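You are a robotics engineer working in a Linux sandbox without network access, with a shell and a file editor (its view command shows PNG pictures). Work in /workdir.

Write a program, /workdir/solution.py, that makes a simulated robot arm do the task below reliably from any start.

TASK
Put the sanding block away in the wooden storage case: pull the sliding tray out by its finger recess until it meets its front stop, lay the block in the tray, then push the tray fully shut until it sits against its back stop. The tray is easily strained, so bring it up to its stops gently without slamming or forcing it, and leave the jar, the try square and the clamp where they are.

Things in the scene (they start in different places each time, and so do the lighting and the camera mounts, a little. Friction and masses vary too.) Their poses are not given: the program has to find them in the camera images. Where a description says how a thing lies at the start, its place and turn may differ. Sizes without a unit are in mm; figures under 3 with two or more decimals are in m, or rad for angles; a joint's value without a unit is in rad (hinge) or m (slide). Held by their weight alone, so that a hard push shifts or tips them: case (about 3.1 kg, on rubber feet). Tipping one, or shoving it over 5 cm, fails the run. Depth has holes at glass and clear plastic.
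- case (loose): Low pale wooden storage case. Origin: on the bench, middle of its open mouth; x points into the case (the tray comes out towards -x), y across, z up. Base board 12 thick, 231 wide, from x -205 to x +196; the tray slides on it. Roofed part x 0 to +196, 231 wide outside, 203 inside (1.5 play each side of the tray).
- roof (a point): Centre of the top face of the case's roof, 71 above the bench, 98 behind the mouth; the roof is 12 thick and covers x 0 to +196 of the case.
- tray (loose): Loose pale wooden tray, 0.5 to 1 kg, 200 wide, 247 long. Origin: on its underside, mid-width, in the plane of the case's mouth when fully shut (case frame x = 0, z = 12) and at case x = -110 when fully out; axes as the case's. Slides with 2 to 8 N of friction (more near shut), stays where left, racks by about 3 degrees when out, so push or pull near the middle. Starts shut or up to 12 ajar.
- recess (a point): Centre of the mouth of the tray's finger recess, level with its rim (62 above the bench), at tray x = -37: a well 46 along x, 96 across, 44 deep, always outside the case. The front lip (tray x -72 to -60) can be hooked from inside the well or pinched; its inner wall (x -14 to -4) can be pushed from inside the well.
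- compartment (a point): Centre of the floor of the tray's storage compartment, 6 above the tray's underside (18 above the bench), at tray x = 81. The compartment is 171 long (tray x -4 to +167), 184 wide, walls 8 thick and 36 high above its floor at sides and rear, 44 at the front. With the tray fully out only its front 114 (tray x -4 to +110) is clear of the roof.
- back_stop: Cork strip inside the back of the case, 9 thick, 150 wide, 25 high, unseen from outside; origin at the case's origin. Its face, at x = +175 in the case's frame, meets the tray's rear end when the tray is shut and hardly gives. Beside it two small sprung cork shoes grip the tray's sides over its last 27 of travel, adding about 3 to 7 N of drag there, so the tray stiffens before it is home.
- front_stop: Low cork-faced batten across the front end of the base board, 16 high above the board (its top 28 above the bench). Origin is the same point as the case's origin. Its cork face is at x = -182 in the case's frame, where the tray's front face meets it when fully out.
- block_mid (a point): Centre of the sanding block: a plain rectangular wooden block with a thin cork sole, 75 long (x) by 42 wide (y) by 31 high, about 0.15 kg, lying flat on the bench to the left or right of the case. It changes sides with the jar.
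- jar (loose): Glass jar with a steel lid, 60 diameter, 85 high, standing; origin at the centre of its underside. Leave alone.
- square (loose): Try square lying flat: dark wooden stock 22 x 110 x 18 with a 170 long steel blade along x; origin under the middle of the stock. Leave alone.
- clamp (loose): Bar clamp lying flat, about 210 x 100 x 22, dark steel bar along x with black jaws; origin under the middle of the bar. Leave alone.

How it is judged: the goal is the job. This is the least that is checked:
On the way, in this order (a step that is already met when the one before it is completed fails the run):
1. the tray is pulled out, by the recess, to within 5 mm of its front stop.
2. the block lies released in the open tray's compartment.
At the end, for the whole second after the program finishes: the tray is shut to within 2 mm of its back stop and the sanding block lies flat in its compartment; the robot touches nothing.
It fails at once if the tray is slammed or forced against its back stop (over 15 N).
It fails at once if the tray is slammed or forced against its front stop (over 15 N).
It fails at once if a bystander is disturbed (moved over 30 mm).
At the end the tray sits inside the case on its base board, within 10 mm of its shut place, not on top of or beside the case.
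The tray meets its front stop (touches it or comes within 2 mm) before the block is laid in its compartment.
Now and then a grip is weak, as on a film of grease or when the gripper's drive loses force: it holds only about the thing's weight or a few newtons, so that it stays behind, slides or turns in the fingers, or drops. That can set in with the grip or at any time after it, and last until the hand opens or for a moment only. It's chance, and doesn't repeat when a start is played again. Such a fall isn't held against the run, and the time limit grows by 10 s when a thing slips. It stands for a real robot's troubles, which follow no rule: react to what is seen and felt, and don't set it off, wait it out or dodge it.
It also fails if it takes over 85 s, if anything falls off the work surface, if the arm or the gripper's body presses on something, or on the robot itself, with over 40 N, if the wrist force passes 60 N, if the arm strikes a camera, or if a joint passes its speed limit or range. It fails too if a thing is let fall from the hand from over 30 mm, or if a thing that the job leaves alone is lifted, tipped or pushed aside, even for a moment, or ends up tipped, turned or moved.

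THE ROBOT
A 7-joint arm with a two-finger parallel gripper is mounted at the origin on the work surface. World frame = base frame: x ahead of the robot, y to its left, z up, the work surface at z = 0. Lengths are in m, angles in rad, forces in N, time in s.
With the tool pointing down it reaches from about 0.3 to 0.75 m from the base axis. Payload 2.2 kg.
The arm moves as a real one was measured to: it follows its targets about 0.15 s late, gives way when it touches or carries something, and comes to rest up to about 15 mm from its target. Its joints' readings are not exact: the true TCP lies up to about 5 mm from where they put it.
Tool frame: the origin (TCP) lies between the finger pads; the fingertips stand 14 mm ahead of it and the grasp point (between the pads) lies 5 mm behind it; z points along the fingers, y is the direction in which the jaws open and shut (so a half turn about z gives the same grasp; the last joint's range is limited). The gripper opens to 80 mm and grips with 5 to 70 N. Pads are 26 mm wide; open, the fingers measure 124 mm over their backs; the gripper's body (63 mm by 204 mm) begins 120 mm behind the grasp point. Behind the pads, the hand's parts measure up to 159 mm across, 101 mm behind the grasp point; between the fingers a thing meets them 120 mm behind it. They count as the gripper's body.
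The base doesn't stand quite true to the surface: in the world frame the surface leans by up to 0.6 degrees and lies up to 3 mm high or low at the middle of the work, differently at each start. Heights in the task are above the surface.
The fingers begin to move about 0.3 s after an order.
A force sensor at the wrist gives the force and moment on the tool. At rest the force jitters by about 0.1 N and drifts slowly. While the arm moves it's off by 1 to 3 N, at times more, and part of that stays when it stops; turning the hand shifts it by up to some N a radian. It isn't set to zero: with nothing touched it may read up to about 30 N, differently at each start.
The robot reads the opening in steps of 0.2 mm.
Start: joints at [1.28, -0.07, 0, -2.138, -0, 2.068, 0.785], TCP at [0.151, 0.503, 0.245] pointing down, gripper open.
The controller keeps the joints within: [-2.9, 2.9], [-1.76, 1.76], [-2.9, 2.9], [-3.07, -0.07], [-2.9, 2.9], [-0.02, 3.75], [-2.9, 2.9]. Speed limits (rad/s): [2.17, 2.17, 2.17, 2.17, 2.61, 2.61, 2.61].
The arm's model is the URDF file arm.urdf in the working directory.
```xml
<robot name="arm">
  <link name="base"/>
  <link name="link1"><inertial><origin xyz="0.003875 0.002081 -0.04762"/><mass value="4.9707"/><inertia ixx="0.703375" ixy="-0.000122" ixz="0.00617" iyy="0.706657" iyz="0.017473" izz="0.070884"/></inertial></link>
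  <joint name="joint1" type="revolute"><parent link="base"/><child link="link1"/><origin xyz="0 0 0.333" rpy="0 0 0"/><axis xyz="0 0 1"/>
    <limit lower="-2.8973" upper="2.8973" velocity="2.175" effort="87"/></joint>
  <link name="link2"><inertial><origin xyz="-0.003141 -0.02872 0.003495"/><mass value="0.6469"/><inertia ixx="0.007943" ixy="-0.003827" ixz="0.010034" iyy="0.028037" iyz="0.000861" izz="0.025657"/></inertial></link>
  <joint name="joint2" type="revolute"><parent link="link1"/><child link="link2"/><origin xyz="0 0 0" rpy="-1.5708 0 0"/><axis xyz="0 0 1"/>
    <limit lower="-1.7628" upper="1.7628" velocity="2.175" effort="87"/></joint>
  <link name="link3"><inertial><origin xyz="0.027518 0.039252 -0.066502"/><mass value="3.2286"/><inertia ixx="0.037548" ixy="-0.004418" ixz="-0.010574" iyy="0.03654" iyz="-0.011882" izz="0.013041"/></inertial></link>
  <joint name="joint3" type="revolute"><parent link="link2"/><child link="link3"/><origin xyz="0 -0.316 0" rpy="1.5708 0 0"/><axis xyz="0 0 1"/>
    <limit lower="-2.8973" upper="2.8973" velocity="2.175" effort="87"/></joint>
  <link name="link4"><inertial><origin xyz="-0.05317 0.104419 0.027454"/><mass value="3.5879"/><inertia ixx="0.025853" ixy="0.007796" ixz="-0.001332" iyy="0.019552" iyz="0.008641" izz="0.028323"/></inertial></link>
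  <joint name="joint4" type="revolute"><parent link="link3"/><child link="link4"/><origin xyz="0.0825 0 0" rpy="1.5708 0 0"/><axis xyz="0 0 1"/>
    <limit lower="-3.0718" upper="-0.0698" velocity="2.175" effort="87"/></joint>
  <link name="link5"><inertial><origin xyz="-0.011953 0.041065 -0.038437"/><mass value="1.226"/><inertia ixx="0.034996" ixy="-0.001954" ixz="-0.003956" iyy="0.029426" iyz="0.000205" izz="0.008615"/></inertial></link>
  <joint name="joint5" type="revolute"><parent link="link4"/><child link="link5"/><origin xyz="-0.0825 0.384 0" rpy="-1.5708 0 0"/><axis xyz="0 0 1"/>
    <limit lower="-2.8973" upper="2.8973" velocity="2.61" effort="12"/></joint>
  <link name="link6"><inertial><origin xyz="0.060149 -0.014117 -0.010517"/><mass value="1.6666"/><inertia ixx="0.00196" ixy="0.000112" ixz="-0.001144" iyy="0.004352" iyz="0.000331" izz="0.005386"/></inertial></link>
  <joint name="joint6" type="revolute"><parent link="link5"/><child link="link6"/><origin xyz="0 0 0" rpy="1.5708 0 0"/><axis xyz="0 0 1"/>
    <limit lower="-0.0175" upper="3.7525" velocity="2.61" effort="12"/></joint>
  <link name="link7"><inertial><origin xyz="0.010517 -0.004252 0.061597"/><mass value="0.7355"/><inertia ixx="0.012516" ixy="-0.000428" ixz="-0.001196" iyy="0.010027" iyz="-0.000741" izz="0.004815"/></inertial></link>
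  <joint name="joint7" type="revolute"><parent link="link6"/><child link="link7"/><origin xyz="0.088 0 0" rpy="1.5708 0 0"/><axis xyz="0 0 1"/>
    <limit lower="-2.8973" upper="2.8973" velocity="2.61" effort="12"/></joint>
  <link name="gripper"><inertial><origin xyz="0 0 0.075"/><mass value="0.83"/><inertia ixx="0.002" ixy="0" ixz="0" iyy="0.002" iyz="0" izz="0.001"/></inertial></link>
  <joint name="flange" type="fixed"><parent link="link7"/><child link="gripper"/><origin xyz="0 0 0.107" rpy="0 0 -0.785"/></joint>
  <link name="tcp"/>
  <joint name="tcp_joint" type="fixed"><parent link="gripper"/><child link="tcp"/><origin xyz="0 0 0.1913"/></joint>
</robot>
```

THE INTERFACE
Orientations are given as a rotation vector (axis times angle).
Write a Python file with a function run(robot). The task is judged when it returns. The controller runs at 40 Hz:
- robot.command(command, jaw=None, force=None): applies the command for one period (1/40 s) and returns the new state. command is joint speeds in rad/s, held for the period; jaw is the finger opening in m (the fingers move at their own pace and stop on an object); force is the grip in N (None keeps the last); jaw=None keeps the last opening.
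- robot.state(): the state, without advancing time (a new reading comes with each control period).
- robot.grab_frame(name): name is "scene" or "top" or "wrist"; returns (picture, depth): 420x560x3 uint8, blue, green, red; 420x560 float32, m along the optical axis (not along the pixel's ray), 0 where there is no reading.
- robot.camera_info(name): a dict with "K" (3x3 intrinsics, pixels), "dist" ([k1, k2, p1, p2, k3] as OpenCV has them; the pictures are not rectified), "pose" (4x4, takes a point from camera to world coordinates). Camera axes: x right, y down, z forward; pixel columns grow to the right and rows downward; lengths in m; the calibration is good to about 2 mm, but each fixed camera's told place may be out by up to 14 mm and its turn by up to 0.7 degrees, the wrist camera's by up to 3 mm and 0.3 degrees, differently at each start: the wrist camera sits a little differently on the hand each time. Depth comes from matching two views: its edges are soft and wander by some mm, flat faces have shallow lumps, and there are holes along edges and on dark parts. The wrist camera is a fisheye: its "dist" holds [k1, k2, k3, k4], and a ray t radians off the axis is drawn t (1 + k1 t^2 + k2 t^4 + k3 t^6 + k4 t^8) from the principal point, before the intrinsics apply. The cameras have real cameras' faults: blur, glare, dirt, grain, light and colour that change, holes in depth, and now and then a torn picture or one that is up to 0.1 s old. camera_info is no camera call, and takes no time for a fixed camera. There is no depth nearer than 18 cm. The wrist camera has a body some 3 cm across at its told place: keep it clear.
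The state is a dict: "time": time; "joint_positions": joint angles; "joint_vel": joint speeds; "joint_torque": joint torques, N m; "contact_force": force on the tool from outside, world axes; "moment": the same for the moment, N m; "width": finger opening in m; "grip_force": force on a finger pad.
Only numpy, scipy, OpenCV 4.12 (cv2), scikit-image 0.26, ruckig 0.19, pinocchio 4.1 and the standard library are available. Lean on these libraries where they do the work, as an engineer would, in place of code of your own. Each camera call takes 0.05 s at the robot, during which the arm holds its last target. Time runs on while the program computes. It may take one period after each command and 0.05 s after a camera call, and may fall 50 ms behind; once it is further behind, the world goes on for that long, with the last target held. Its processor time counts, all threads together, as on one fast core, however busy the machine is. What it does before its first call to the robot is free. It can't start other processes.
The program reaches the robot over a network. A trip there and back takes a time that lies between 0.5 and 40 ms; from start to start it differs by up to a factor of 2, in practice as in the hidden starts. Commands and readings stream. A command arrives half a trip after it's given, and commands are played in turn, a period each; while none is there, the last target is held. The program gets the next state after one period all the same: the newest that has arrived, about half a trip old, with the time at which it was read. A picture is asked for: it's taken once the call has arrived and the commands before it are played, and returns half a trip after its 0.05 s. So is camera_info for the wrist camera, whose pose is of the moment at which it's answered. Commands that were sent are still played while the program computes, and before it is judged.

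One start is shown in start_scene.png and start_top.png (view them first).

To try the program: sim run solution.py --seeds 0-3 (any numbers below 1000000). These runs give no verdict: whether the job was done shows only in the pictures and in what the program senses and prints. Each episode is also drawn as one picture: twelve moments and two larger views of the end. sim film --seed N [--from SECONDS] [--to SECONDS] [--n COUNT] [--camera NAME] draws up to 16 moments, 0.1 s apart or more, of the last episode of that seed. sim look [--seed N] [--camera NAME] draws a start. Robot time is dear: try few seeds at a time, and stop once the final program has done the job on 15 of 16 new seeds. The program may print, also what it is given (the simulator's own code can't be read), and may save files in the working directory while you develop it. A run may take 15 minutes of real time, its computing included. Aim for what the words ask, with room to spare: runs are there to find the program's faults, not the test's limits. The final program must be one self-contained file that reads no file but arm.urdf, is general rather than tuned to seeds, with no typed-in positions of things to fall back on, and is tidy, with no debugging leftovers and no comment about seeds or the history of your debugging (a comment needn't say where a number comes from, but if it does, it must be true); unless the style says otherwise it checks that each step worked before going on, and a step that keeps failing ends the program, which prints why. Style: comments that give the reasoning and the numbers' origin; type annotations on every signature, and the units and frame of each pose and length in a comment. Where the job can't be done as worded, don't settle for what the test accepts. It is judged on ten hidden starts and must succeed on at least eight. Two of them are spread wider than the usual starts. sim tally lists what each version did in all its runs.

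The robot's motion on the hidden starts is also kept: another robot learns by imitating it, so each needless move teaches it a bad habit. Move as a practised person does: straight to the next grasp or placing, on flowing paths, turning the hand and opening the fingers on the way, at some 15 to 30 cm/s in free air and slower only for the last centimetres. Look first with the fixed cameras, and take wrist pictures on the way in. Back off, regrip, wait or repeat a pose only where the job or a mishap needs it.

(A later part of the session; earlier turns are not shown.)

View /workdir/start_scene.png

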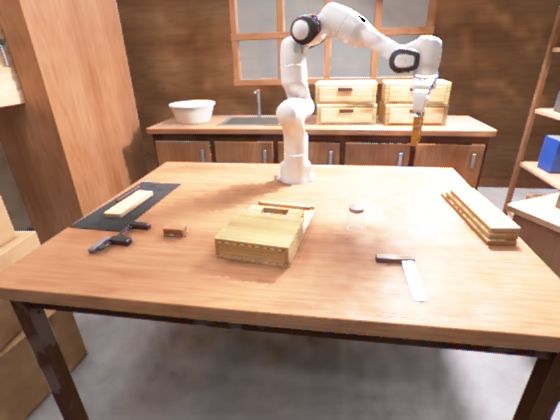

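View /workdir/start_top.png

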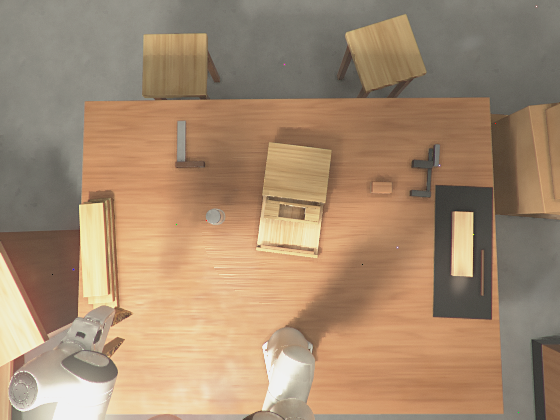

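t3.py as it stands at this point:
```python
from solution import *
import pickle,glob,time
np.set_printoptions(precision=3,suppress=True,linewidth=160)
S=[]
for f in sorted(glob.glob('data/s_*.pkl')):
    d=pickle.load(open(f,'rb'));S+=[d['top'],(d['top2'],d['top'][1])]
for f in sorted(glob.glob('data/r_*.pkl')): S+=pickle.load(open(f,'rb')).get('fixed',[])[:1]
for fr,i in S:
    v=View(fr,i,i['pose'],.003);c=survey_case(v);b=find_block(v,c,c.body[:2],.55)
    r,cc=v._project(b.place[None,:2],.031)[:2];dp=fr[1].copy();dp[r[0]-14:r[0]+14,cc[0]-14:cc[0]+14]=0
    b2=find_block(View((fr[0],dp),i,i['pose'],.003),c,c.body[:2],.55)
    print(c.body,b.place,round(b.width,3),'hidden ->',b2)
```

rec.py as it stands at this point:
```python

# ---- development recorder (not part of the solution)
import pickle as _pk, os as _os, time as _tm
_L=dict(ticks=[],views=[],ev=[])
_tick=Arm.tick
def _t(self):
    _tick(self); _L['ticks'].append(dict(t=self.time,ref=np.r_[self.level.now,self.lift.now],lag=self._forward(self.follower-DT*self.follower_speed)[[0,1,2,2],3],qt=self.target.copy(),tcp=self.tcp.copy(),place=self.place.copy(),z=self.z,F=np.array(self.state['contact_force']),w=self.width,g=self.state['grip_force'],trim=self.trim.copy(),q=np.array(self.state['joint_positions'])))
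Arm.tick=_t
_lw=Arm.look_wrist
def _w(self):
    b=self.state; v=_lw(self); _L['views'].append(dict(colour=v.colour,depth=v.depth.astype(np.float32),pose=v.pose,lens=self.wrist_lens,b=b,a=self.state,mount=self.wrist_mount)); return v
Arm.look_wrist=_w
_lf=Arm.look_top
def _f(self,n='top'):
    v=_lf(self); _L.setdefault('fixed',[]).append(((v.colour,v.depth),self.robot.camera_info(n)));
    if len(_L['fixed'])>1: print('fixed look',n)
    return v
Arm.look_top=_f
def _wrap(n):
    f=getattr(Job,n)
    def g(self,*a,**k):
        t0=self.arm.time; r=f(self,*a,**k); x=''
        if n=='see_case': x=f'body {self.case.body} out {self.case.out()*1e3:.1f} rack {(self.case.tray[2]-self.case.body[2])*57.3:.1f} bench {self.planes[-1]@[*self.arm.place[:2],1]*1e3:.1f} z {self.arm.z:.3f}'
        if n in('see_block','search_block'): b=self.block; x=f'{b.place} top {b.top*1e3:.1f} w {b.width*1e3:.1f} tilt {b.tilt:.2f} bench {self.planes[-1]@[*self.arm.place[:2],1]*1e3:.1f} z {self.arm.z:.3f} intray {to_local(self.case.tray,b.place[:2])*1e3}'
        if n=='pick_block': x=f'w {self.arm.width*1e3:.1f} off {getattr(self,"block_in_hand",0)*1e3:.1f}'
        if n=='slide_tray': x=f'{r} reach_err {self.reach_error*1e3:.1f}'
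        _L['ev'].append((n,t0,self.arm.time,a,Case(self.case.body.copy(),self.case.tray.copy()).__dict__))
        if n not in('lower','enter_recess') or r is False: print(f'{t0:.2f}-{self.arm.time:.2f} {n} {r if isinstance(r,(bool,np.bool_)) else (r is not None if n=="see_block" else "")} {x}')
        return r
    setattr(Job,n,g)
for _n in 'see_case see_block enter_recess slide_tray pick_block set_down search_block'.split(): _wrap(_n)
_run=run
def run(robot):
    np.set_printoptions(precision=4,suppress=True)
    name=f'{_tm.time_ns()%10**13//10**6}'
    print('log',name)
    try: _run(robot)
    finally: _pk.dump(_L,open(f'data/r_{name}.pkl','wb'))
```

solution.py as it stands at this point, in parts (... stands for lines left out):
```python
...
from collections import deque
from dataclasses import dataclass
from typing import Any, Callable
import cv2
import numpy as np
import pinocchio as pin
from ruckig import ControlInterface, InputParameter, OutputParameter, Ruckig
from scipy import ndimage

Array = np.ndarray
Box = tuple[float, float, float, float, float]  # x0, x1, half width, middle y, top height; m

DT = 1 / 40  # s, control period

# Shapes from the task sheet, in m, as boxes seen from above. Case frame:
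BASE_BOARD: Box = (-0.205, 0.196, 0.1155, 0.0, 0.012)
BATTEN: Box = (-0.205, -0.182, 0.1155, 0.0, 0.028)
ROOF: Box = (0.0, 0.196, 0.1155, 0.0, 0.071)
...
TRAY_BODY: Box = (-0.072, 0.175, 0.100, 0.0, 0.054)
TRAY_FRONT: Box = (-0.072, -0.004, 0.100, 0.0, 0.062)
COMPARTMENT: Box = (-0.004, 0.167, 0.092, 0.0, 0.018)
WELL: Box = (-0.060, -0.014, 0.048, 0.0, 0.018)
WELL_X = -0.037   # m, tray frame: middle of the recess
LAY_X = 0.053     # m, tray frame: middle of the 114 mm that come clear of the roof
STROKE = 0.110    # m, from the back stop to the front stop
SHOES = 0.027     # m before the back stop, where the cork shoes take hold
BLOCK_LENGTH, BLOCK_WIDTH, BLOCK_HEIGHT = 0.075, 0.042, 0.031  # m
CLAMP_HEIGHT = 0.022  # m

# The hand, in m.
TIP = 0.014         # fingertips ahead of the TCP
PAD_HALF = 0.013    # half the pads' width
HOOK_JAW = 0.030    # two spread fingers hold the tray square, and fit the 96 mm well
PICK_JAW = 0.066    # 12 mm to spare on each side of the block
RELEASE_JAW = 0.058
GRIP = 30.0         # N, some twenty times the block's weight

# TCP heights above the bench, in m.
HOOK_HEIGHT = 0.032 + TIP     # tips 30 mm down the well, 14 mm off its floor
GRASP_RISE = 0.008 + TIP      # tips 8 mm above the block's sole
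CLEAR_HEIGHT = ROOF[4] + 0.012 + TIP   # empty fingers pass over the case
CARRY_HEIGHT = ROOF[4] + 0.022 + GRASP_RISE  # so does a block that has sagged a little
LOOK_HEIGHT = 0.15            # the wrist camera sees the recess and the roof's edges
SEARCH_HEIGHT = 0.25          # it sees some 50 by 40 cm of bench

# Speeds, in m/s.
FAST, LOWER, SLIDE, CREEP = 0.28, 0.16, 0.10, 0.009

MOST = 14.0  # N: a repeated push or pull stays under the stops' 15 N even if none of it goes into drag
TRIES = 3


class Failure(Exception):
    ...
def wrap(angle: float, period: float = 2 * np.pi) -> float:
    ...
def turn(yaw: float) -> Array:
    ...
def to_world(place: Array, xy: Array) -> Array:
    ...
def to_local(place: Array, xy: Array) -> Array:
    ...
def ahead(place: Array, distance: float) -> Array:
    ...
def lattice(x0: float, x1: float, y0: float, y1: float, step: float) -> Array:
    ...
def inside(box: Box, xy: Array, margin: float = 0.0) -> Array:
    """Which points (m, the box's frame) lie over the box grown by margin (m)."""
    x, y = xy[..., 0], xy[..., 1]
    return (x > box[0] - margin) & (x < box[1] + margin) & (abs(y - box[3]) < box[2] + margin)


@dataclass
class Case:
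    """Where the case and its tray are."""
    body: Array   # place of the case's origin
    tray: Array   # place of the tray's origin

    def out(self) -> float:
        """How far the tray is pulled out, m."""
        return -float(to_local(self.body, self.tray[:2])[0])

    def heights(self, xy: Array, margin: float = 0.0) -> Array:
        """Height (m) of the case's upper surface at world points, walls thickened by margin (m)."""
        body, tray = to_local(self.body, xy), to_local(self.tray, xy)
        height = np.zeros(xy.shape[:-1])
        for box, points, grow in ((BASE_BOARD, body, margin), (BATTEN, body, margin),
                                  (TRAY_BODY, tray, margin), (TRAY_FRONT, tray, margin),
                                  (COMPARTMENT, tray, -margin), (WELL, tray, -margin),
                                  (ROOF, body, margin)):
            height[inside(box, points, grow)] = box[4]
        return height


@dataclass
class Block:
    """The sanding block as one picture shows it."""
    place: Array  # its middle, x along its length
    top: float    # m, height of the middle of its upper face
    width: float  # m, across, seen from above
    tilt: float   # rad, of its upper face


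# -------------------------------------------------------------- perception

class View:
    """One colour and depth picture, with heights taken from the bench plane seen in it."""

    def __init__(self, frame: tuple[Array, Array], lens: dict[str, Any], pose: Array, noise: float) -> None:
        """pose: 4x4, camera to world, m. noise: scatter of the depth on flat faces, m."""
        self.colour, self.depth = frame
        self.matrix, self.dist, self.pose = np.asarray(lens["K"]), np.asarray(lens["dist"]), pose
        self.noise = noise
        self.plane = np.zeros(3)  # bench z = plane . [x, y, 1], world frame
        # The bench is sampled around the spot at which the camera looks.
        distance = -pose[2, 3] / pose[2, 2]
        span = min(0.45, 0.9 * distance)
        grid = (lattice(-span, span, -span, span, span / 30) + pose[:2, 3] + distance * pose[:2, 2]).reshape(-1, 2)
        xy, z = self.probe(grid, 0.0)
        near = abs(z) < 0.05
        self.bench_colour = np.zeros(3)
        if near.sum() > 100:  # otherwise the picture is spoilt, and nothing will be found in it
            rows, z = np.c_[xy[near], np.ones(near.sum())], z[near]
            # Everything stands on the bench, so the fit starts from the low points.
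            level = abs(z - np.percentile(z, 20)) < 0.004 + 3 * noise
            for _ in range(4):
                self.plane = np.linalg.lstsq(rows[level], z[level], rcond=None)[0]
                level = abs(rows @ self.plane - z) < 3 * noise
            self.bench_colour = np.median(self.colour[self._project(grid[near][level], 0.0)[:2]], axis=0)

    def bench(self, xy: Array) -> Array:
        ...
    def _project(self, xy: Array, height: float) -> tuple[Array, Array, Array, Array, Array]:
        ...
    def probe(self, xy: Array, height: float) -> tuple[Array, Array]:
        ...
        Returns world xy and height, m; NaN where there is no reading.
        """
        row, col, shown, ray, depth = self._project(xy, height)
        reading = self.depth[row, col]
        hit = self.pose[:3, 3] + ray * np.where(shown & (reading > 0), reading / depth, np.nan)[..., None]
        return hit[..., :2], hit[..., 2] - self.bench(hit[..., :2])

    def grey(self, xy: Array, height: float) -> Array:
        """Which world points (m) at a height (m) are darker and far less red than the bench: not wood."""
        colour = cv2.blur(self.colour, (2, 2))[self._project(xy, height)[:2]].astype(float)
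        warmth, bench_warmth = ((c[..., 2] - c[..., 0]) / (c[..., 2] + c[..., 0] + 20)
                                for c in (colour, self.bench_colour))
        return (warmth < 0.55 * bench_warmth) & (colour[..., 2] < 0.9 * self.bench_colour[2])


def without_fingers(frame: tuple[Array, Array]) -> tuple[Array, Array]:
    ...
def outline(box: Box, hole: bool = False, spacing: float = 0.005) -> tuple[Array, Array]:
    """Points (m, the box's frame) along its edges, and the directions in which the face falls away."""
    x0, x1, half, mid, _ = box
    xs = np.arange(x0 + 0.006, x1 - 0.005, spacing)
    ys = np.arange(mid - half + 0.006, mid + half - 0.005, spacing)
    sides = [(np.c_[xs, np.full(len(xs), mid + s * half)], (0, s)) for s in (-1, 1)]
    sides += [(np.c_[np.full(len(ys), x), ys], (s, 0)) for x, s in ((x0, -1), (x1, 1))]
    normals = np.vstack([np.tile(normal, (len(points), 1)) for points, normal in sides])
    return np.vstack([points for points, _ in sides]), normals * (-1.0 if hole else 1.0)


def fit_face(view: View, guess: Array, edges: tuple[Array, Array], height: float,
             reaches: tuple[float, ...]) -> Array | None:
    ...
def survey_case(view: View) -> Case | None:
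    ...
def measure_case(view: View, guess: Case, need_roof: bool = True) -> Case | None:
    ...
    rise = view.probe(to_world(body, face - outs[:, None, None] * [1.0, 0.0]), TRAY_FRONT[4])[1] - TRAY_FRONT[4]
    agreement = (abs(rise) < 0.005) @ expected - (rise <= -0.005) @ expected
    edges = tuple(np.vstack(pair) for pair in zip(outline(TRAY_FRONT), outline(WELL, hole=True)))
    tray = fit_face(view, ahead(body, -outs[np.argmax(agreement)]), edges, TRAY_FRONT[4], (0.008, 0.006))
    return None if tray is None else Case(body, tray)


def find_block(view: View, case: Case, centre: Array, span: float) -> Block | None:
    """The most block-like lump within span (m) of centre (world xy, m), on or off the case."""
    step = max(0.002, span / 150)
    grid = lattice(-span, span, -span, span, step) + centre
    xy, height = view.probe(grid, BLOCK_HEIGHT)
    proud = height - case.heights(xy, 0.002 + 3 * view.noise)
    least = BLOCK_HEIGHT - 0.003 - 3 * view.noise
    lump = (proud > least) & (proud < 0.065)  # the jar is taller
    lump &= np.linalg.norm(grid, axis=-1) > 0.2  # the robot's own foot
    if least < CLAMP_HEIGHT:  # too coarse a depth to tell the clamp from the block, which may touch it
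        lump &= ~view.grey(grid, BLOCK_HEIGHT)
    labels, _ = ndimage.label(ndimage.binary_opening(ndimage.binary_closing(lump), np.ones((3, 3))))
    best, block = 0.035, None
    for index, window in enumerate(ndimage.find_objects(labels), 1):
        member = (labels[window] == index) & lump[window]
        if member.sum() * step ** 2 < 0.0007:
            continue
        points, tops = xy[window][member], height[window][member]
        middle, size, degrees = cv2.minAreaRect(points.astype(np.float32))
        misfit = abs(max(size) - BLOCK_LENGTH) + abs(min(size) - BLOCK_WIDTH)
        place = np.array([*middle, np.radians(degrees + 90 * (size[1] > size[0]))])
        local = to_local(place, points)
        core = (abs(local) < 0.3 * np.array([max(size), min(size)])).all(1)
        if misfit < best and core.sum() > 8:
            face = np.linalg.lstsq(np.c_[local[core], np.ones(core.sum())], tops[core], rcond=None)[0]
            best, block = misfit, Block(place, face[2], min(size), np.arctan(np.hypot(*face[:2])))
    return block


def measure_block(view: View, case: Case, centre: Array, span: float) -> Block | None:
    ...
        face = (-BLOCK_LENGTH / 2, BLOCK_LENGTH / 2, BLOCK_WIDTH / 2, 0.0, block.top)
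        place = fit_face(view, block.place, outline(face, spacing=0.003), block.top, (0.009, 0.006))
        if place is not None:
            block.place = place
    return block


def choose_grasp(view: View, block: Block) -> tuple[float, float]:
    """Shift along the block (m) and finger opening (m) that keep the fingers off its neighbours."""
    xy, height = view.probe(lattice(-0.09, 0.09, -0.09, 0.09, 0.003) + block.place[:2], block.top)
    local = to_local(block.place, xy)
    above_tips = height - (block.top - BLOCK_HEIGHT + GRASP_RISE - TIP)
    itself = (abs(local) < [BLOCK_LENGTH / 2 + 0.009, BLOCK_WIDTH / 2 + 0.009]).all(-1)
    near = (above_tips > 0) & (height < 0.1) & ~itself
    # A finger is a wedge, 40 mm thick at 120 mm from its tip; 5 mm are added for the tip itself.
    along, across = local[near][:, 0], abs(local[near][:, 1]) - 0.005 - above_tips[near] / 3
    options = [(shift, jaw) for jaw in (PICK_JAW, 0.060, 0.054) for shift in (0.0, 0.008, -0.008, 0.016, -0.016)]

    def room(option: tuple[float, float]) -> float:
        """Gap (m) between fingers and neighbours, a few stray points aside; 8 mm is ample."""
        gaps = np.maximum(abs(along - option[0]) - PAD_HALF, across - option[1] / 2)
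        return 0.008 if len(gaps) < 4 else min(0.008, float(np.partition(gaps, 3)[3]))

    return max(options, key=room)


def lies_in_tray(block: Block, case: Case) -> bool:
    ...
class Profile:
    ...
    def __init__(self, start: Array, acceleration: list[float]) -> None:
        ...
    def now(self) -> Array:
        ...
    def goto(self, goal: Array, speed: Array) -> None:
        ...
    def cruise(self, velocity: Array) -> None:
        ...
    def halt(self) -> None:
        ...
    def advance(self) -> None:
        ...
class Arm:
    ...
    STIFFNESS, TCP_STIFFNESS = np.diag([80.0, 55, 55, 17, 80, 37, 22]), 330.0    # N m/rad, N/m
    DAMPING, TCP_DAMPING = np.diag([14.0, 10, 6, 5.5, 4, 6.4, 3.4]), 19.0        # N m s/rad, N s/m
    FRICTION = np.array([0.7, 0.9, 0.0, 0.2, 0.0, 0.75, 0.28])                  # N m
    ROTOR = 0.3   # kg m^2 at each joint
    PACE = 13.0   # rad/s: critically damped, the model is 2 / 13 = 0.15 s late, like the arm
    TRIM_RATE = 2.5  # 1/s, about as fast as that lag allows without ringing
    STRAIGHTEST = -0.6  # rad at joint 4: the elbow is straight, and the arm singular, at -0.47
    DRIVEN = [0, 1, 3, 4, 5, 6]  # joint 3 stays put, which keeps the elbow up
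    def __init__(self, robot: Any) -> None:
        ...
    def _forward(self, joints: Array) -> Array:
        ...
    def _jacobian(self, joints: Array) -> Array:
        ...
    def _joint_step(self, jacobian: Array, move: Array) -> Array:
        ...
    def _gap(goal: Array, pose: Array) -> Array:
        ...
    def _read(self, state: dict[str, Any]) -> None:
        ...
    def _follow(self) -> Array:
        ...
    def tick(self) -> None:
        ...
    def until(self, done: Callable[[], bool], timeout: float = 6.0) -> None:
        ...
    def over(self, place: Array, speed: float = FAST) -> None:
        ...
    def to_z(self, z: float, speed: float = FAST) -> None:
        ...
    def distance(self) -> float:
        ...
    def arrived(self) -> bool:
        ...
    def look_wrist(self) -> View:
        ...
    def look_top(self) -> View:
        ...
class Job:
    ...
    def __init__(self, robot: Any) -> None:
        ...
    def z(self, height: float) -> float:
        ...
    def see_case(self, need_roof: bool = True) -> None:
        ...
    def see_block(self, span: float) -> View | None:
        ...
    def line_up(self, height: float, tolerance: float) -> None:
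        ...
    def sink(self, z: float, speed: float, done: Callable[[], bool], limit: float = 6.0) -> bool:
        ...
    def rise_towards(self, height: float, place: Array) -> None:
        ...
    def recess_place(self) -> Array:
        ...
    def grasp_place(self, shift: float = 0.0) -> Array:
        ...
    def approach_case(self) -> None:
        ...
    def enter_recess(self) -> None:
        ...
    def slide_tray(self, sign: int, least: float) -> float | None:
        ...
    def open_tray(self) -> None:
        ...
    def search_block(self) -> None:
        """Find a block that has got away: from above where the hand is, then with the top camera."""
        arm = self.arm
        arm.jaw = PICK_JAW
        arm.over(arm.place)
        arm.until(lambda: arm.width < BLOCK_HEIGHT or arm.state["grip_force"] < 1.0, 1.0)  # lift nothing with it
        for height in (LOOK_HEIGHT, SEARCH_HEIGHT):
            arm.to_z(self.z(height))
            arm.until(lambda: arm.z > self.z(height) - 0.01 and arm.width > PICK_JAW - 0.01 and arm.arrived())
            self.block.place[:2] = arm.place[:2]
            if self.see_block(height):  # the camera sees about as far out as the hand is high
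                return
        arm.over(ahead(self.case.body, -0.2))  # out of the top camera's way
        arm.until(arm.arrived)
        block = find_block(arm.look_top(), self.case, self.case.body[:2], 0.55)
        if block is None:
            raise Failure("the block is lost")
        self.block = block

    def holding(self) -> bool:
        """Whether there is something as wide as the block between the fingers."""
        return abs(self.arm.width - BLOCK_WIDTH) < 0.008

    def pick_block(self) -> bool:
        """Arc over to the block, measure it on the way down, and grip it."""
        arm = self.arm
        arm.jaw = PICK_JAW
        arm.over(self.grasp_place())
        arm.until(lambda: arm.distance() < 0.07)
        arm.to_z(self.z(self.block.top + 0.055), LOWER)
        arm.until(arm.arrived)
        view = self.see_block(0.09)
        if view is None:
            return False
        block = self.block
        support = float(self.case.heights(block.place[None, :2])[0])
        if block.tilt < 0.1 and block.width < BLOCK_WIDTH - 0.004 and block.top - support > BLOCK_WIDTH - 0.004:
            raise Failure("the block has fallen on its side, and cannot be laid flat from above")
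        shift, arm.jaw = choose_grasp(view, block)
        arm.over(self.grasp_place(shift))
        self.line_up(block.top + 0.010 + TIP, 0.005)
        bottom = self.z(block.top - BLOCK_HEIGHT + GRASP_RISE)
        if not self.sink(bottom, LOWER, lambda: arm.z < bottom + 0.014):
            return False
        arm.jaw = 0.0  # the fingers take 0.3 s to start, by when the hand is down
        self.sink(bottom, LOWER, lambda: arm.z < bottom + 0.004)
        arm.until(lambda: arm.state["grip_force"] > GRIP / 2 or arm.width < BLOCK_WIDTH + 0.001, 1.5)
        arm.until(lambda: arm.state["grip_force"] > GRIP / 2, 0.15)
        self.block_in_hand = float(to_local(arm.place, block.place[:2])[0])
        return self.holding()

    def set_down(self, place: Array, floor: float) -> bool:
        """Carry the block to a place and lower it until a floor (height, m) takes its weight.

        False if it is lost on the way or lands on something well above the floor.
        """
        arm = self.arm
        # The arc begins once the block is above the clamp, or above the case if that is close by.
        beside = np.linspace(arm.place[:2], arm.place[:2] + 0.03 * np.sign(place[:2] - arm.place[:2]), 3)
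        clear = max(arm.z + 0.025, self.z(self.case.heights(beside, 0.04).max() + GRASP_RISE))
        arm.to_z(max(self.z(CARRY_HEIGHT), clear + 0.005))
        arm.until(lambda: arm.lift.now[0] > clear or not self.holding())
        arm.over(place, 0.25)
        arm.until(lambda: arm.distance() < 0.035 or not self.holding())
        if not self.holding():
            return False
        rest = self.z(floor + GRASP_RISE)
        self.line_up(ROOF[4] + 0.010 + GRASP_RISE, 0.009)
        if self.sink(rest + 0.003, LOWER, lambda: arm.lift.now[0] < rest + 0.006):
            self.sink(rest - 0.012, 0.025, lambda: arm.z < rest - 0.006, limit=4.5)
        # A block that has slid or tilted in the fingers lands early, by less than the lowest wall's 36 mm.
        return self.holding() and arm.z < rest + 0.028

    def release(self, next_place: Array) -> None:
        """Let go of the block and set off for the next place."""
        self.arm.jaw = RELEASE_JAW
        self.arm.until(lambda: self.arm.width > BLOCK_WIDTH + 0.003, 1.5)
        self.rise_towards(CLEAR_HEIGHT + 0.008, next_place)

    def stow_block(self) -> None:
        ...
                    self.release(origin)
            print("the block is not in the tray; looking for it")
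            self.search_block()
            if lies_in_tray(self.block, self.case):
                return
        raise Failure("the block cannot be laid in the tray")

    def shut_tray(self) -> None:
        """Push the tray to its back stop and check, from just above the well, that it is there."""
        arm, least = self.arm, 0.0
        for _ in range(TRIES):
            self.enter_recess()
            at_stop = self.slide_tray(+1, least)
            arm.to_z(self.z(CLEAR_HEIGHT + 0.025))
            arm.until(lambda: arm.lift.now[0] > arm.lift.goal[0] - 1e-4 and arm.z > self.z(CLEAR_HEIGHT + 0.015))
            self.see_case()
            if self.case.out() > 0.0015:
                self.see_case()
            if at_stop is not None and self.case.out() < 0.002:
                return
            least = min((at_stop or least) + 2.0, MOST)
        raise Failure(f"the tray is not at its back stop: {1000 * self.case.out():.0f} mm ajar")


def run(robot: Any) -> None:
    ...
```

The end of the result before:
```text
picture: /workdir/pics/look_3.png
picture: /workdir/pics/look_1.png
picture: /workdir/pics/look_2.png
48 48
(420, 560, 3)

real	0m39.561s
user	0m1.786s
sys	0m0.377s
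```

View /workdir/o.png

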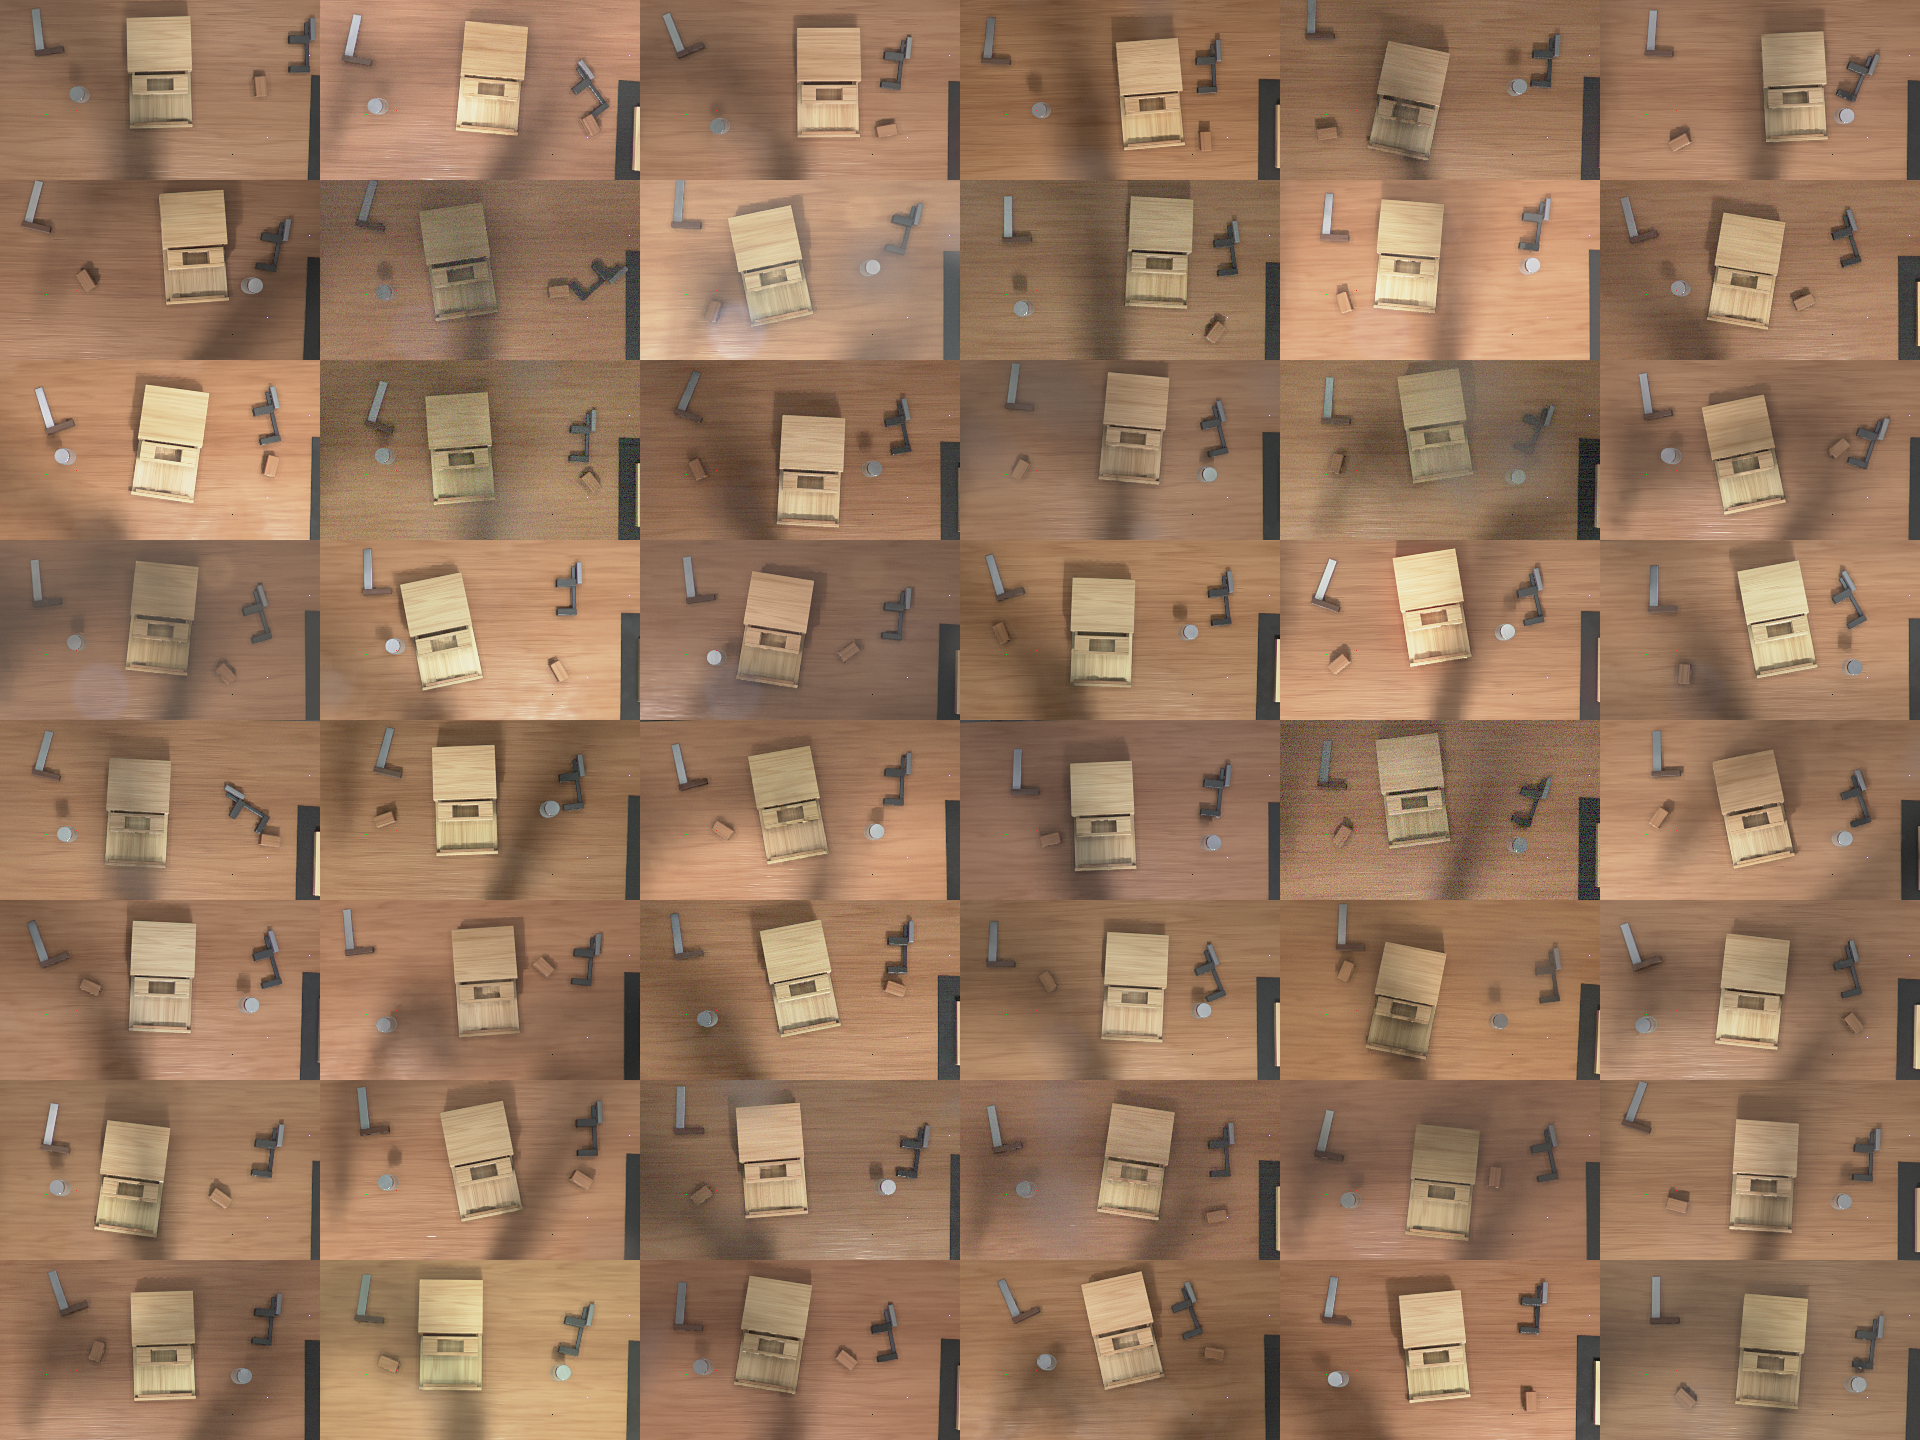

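```bash
cd /workdir; python3 - <<'E'
s=open('solution.py').read()
def rep(a,b):
    global s
    assert s.count(a)==1,(s.count(a),a)
    s=s.replace(a,b)
rep('''    width: float  # m, across, seen from above
    tilt: float   # rad, of its upper face
''','''    tilt: float   # rad, of its upper face
    sole: int = 0  # after a fall on to its side: +1 or -1, the side of its y axis that has the cork

    @property
    def width(self) -> float:
        """Its size across, seen from above, m."""
        return BLOCK_HEIGHT if self.sole else BLOCK_WIDTH
''')
rep('''    def grey(self''','''    def colours(self, xy: Array, height: float) -> Array:
        """Blue, green and red at world points (m) at a height (m)."""
        return cv2.blur(self.colour, (3, 3))[self._project(xy, height)[:2]].astype(float)

    def grey(self''')
rep("cv2.blur(self.colour, (2, 2))[self._project(xy, height)[:2]].astype(float)","self.colours(xy, height)")
rep("np.median(self.colour[self._project(grid[near][level], 0.0)[:2]], axis=0)","np.median(self.colours(grid[near][level], 0.0), axis=0)")
a=s.index("def find_block("); b=s.index("def choose_grasp")
s=s[:a]+'''def most_block_like(lump: Array, xy: Array, height: Array, step: float) -> Block | None:
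    """Of the patches in a mask, the one nearest the block's size.

    The mask's cells are step (m) apart, with world positions xy (m) and heights (m).
    """
    labels, _ = ndimage.label(ndimage.binary_opening(ndimage.binary_closing(lump), np.ones((3, 3))))
    best, block = 0.035, None
    for index, window in enumerate(ndimage.find_objects(labels), 1):
        member = (labels[window] == index) & lump[window]
        if member.sum() * step ** 2 < 0.3 * BLOCK_LENGTH * BLOCK_HEIGHT:
            continue
        points, tops = xy[window][member], height[window][member]
        middle, size, degrees = cv2.minAreaRect(points.astype(np.float32))
        misfit = abs(max(size) - BLOCK_LENGTH) + abs(min(size) - BLOCK_WIDTH)
        place = np.array([*middle, np.radians(degrees + 90 * (size[1] > size[0]))])
        local = to_local(place, points)
        core = (abs(local) < 0.3 * np.array([max(size), min(size)])).all(1)
        if misfit < best and core.sum() > 8:
            face = np.linalg.lstsq(np.c_[local[core], np.ones(core.sum())], tops[core], rcond=None)[0]
            best, block = misfit, Block(place, face[2], np.arctan(np.hypot(*face[:2])))
    return block


def find_block(view: View, case: Case, centre: Array, span: float) -> Block | None:
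    """The block, on or off the case, within span (m) of centre (world xy, m)."""
    step = max(0.002, span / 150)
    grid = lattice(-span, span, -span, span, step) + centre
    xy, height = view.probe(grid, BLOCK_HEIGHT)
    proud = height - case.heights(xy, 0.002 + 3 * view.noise)
    least = BLOCK_HEIGHT - 0.003 - 3 * view.noise
    lump = (proud > least) & (proud < 0.065)  # the jar is taller
    lump &= np.linalg.norm(grid, axis=-1) > 0.2  # the robot's own foot
    if least > CLAMP_HEIGHT:
        return most_block_like(lump, xy, height, step)
    # The depth is too coarse to part the block from a clamp beside it. Colour does that, unless glare greys both.
    for mask in (lump & ~view.grey(grid, BLOCK_HEIGHT), lump):
        block = most_block_like(mask, xy, height, step)
        if block is not None and block.top > (CLAMP_HEIGHT + BLOCK_HEIGHT) / 2:
            return block
    return None


def measure_block(view: View, case: Case, centre: Array, span: float) -> Block | None:
    """The block from a wrist picture, as find_block, but with its edges fitted if it lies level."""
    block = find_block(view, case, centre, span)
    if block is None or block.tilt > 0.12:
        return block
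    on_side = abs(block.top - case.heights(block.place[None, :2])[0] - BLOCK_WIDTH) < 0.004
    face = (-BLOCK_LENGTH / 2, BLOCK_LENGTH / 2, (BLOCK_HEIGHT if on_side else BLOCK_WIDTH) / 2, block.top)
    place = fit_face(view, block.place, outline(face, spacing=0.003), block.top, (0.009, 0.006))
    if place is not None:
        block.place = place
    if on_side:  # the cork shows as a bright orange strip, some 6 mm wide, along one edge
        strip = lattice(-0.03, 0.03, 0.008, 0.016, 0.001)
        orange = [(view.colours(to_world(block.place, strip * [1, side]), block.top) @ [-1, 0.5, 0.5]).mean(0).max()
                  for side in (1, -1)]
        block.sole = 1 if orange[0] > orange[1] else -1
    return block


'''+s[b:]
# boxes are all symmetric about y = 0
rep("Box = tuple[float, float, float, float, float]  # x0, x1, half width, middle y, top height; m","Box = tuple[float, float, float, float]  # x0, x1, half width in y, height of the top; m")
import re
s=re.sub(r"(: Box = \([^,]+, [^,]+, [^,]+), 0\.0,",r"\1,",s)
s=re.sub(r"(ROOF|TRAY_FRONT|COMPARTMENT|box)\[4\]",r"\1[3]",s)
rep("abs(y - box[3]) < box[2]","abs(y) < box[2]")
rep("x0, x1, half, mid, _ = box","x0, x1, half, _ = box")
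rep("mid - half + 0.006, mid + half - 0.005","-half + 0.006, half - 0.005")
rep("mid + s * half","s * half")
rep("BLOCK_LENGTH / 2 + 0.009, BLOCK_WIDTH / 2 + 0.009","BLOCK_LENGTH / 2 + 0.007, block.width / 2 + 0.007")
rep("options = [(shift, jaw) for jaw in (PICK_JAW, 0.060, 0.054) for shift in (0.0, 0.008, -0.008, 0.016, -0.016)]","options = [(shift, block.width + spare) for spare in (PICK_JAW - BLOCK_WIDTH, 0.018, 0.012)\n               for shift in (0.0, 0.008, -0.008, 0.016, -0.016)]")
a=s.index("        support = float(self.case"); b=s.index("        shift, arm.jaw = choose")
s=s[:a]+s[b:]
rep('''        """Whether there is something as wide as the block between the fingers."""
        return abs(self.arm.width - BLOCK_WIDTH) < 0.008''','''        """Whether the block, flat or on its side, is between the fingers."""
        return BLOCK_HEIGHT - 0.006 < self.arm.width < BLOCK_WIDTH + 0.008''')
rep("arm.width < BLOCK_WIDTH + 0.001","arm.width < block.width + 0.001")
rep('''        # The arc begins once''','''        hang = GRASP_RISE + (BLOCK_WIDTH - BLOCK_HEIGHT) * (arm.width < BLOCK_HEIGHT + 0.004)  # m, TCP over underside
        # The arc begins once''')
rep(".max() + GRASP_RISE))",".max() + hang))")
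rep("self.z(CARRY_HEIGHT)","self.z(CARRY_HEIGHT + hang)")
rep("rest = self.z(floor + GRASP_RISE)","rest = self.z(floor + hang)")
rep("0.010 + GRASP_RISE, 0.009)","0.010 + hang, 0.009)")
rep("CARRY_HEIGHT = ROOF[3] + 0.022 + GRASP_RISE  # so does a block that has sagged a little\n","")
rep("\n# Speeds, in m/s.","CARRY_HEIGHT = ROOF[3] + 0.022  # of the block's underside: it may sag in the fingers and still clear the case\n\n# Speeds, in m/s.")
a=s.index("    def release(self"); b=s.index("    def shut_tray")
s=s[:a]+'''    def release(self) -> None:
        """Let go of the block."""
        arm, held = self.arm, self.arm.width
        arm.jaw = RELEASE_JAW
        arm.until(lambda: arm.width > held + 0.004, 1.5)

    def tip_over(self, side: int) -> None:
        """Topple a released block that stands on its side towards the hand's left (+1) or right (-1).

        One pad sweeps up and across, as the block's face does in tipping, so that it tips rather than slides.
        It balances at 36 degrees, after a push of 23 mm; the open jaws leave it room to fall.
        """
        arm = self.arm
        arm.jaw = WIDEST_JAW
        arm.until(lambda: arm.width > WIDEST_JAW - 0.008, 1.5)
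        sweep, rise = (WIDEST_JAW - BLOCK_HEIGHT) / 2 + 0.035, 0.028
        start = arm.level.goal
        arm.over(np.r_[to_world(start, np.array([0.0, side * sweep])), start[2]], 0.06)
        arm.to_z(arm.z + rise, 0.06 * rise / sweep)
        arm.until(arm.arrived)

    def lay_block(self) -> bool:
        """Take the gripped block to the tray, lengthwise so that the fingers have room; True if it then lies flat."""
        arm, origin = self.arm, self.arm.level.goal.copy()
        side = self.block.sole * round(np.cos(self.block.place[2] - origin[2]))  # of the hand, where the cork is
        spot = np.r_[to_world(self.case.tray, np.array([LAY_X, -0.018 * side])), self.case.body[2]]
        if not self.set_down(ahead(spot, -self.block_in_hand), COMPARTMENT[3]):
            if self.holding():  # it has shifted in the fingers: back to where it lay, for a new grip
                self.set_down(origin, max(0.0, self.block.top - BLOCK_WIDTH))
                self.release()
            return False
        self.release()
        if side:
            self.tip_over(side)
        self.rise_towards(CLEAR_HEIGHT + 0.008, self.recess_place())
        self.block.place = spot
        return self.see_block(0.09) is not None and lies_in_tray(self.block, self.case)

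    def stow_block(self) -> None:
        """Get the block flat into the tray, fetching it again if it slips."""
        for _ in range(TRIES + 1):
            if self.pick_block() and self.lay_block():
                return
            print("the block is not laid yet; looking for it")
            self.search_block()
            if lies_in_tray(self.block, self.case):
                return
        raise Failure("the block cannot be laid flat in the tray")

'''+s[b:]
rep("RELEASE_JAW = 0.058\n","RELEASE_JAW = 0.058\nWIDEST_JAW = 0.080\n")
rep("arm.over(arm.place)","arm.over(np.r_[arm.place[:2], arm.level.now[2]])")
rep("arm.width < BLOCK_HEIGHT or arm.state","not self.holding() or arm.state")
rep("arm.until(lambda: not self.holding() or arm.state[\"grip_force\"] < 1.0, 1.0)","arm.until(lambda: arm.width < BLOCK_HEIGHT - 0.006 or arm.state[\"grip_force\"] < 1.0, 1.0)")
open('solution.py','w').write(s)
r=open('rec.py').read().replace("//10**6}'","//10**3}'").replace("w {b.width*1e3:.1f}","sole {b.sole}")
r=r.replace("def _wrap(n)","""_cg=choose_grasp
def choose_grasp(v,b):
    r=_cg(v,b)
    if r[0] or r[1]<.065: print('grasp',r)
    return r
def _wrap(n)""")
open('rec.py','w').write(r)
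E
python3 t3.py | cut -c1-110 | tail -12
mkdir -p lk; seq 100 147 | xargs -P4 -I{} sh -c 'cp $(sim look --seed {} --camera top | grep -o "/workdir.*png") lk/{}.png'
python3 - <<'E'
import re,cv2,numpy as np
f=sorted(re.findall(r'/workdir/\S+png',open('looks.txt').read()))
L={s:cv2.imread(f'lk/{s}.png').astype(float) for s in range(100,148)}
for i in (1,3,7,8,16,17,24,28,32,40):
    a=cv2.imread(f[i]);print(i,min(L,key=lambda s:abs(L[s]-a).mean()))
E
mk(){ (cat solution.py rec.py; echo "DROP=$2; LATE=$3"; cat inj.py) > $1; }
mk d1.py 0.27 0; mk d2.py 0.19 0
sim run d1.py --seeds 20 & sim run d2.py --seeds 21 > l2; wait; cat l2
```

```text
[ 0.61  -0.065 -0.052] [ 0.549 -0.395  1.931] 0.042 hidden -> None
[ 0.645 -0.015 -0.105] [0.438 0.355 0.855] 0.042 hidden -> None
[ 0.645 -0.015 -0.105] [0.439 0.353 1.068] 0.042 hidden -> None
[ 0.515 -0.01  -0.157] [0.412 0.418 3.071] 0.042 hidden -> None
[ 0.63  -0.05  -0.105] [0.572 0.343 1.818] 0.042 hidden -> None
[ 0.56  -0.03  -0.105] [0.41  0.454 1.223] 0.042 hidden -> None
[ 0.585 -0.095 -0.157] [0.516 0.29  0.736] 0.042 hidden -> None
[ 0.595  0.085 -0.157] [0.432 0.313 1.57 ] 0.042 hidden -> None
[0.58  0.07  0.157] [0.431 0.368 0.774] 0.042 hidden -> None
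[ 0.61  -0.135  0.052] [0.543 0.363 2.028] 0.042 hidden -> None
[ 0.57   0.005 -0.157] [0.501 0.348 0.728] 0.042 hidden -> None
[ 0.545 -0.04   0.   ] [ 0.501 -0.304  1.14 ] 0.042 hidden -> None
1 109
3 111
7 115
8 116
16 123
17 124
24 130
28 134
32 138
40 145
seed 20: ran (29.57 s, 0.08 s of it while the program computed)
  peaks (forces smoothed over 0.04 s; joint_speed as a share of its limit): {'wrist_N': 8.67, 'joint_speed': 0.55}
  printed:
    log 2185995780
    3.03-3.08 see_case  body [ 0.5442 -0.0345  0.0271] out 7.4 rack 0.5 bench 7.1 z 0.172
    4.01-7.71 slide_tray  4.930351369560608 reach_err 0.7
    8.33-8.38 see_case  body [ 0.5442 -0.0345  0.0271] out 109.2 rack 0.3 bench 5.8 z 0.121
    9.78-9.83 see_block True [ 0.5033 -0.295   1.0871] top 30.8 sole 0 tilt 0.02 bench 8.7 z 0.131 intray [  60.0704 -260.3997]
    8.38-11.08 pick_block True w 40.5 off 0.2
    inject 11.7083
    11.08-12.43 set_down False 
    the block is not laid yet; looking for it
    13.76-13.81 see_block True [ 0.4575 -0.1771  0.0191] top 41.6 sole -1 tilt 0.05 bench 7.6 z 0.157 intray [  17.9819 -141.1764]
    12.43-13.81 search_block  [ 0.4575 -0.1771  0.0191] top 41.6 sole -1 tilt 0.05 bench 7.6 z 0.157 intray [  17.9819 -141.1764]
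    14.63-14.69 see_block True [ 0.4555 -0.1765  0.036 ] top 41.6 sole -1 tilt 0.05 bench 7.1 z 0.108 intray [  16.0438 -140.5192]
    grasp (-0.008, 0.043)
    13.81-15.94 pick_block True w 28.9 off 7.9
    15.94-18.89 set_down True 
    21.52-21.57 see_block True [ 0.4865 -0.0596  0.0407] top 49.0 sole 0 tilt 0.00 bench 6.6 z 0.108 intray [ 50.6871 -24.6535]
    22.59-27.44 slide_tray  8.567997976161257 reach_err 1.0
    28.22-28.27 see_case  body [ 0.5448 -0.0349  0.0298] out -0.1 rack -0.0 bench 6.7 z 0.124
    done: the block is in the tray and the tray is shut
seed 20 drawn, picture: /workdir/pics/film_26_20.png
1 run
seed 21: ran (44.68 s, 0.17 s of it while the program computed)
  peaks (forces smoothed over 0.04 s; joint_speed as a share of its limit): {'wrist_N': 8.75, 'joint_speed': 0.36}
  printed:
    log 2185895535
    3.27-3.33 see_case  body [ 0.5251 -0.1374 -0.1149] out 3.9 rack 0.0 bench 1.2 z 0.172
    4.45-8.75 slide_tray  6.652367730514706 reach_err -3.5
    9.38-9.43 see_case  body [ 0.5251 -0.1374 -0.1149] out 112.7 rack 0.7 bench 7.5 z 0.116
    11.47-11.53 see_block True [0.565  0.3044 0.6679] top 30.9 sole 0 tilt 0.00 bench 4.9 z 0.130 intray [106.7899 439.4005]
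    9.43-13.12 pick_block True w 40.5 off -0.3
    inject 14.9
    13.12-17.32 set_down False 
    the block is not laid yet; looking for it
    18.25-18.31 see_block True [ 0.4838 -0.0797  0.2714] top 60.1 sole -1 tilt 0.03 bench 7.3 z 0.149 intray [65.6872 48.9761]
    17.32-18.31 search_block  [ 0.4838 -0.0797  0.2714] top 60.1 sole -1 tilt 0.03 bench 7.3 z 0.149 intray [65.6872 48.9761]
    19.18-19.23 see_block True [ 0.4869 -0.0788  0.2816] top 60.1 sole 1 tilt 0.06 bench 6.7 z 0.124 intray [68.6767 50.2351]
    grasp (-0.016, 0.049)
    18.31-20.86 pick_block True w 28.9 off 15.6
    20.86-22.88 set_down True 
    25.43-25.48 see_block True [ 0.4615 -0.1492  3.0139] top 60.1 sole 1 tilt 0.05 bench 7.1 z 0.108 intray [ 50.6844 -22.3642]
    the block is not laid yet; looking for it
    26.53-26.58 see_block True [ 0.4621 -0.1493  3.0137] top 60.2 sole 1 tilt 0.03 bench 7.2 z 0.154 intray [ 51.2377 -22.4253]
    25.48-26.58 search_block  [ 0.4621 -0.1493  3.0137] top 60.2 sole 1 tilt 0.03 bench 7.2 z 0.154 intray [ 51.2377 -22.4253]
    27.41-27.46 see_block True [ 0.4623 -0.1509  3.011 ] top 60.0 sole -1 tilt 0.06 bench 7.2 z 0.124 intray [ 51.5964 -24.0348]
    grasp (0.0, 0.055)
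    26.58-28.73 pick_block True w 29.4 off 1.6
    28.73-29.21 set_down False 
    the block is not laid yet; looking for it
    30.11-30.16 see_block True [ 0.4622 -0.1525  3.0053] top 60.0 sole -1 tilt 0.06 bench 7.2 z 0.159 intray [ 51.7093 -25.6252]
    29.21-30.16 search_block  [ 0.4622 -0.1525  3.0053] top 60.0 sole -1 tilt 0.06 bench 7.2 z 0.159 intray [ 51.7093 -25.6252]
    30.16-30.21 see_block True [ 0.4624 -0.1521  2.9966] top 60.0 sole -1 tilt 0.05 bench 7.2 z 0.159 intray [ 51.8173 -25.2472]
    grasp (0.0, 0.055)
    30.16-31.71 pick_block True w 29.4 off 2.0
    31.71-33.83 set_down True 
    36.46-36.51 see_block True [ 0.4694 -0.099   2.9977] top 49.3 sole 0 tilt 0.00 bench 6.9 z 0.108 intray [53.3632 28.2922]
    37.61-42.48 slide_tray  8.528879042832703 reach_err -2.7
    43.26-43.31 see_case  body [ 0.5227 -0.1352 -0.1057] out 0.1 rack -0.3 bench 6.9 z 0.125
    done: the block is in the tray and the tray is shut
seed 21 drawn, picture: /workdir/pics/film_27_21.png
1 run
```

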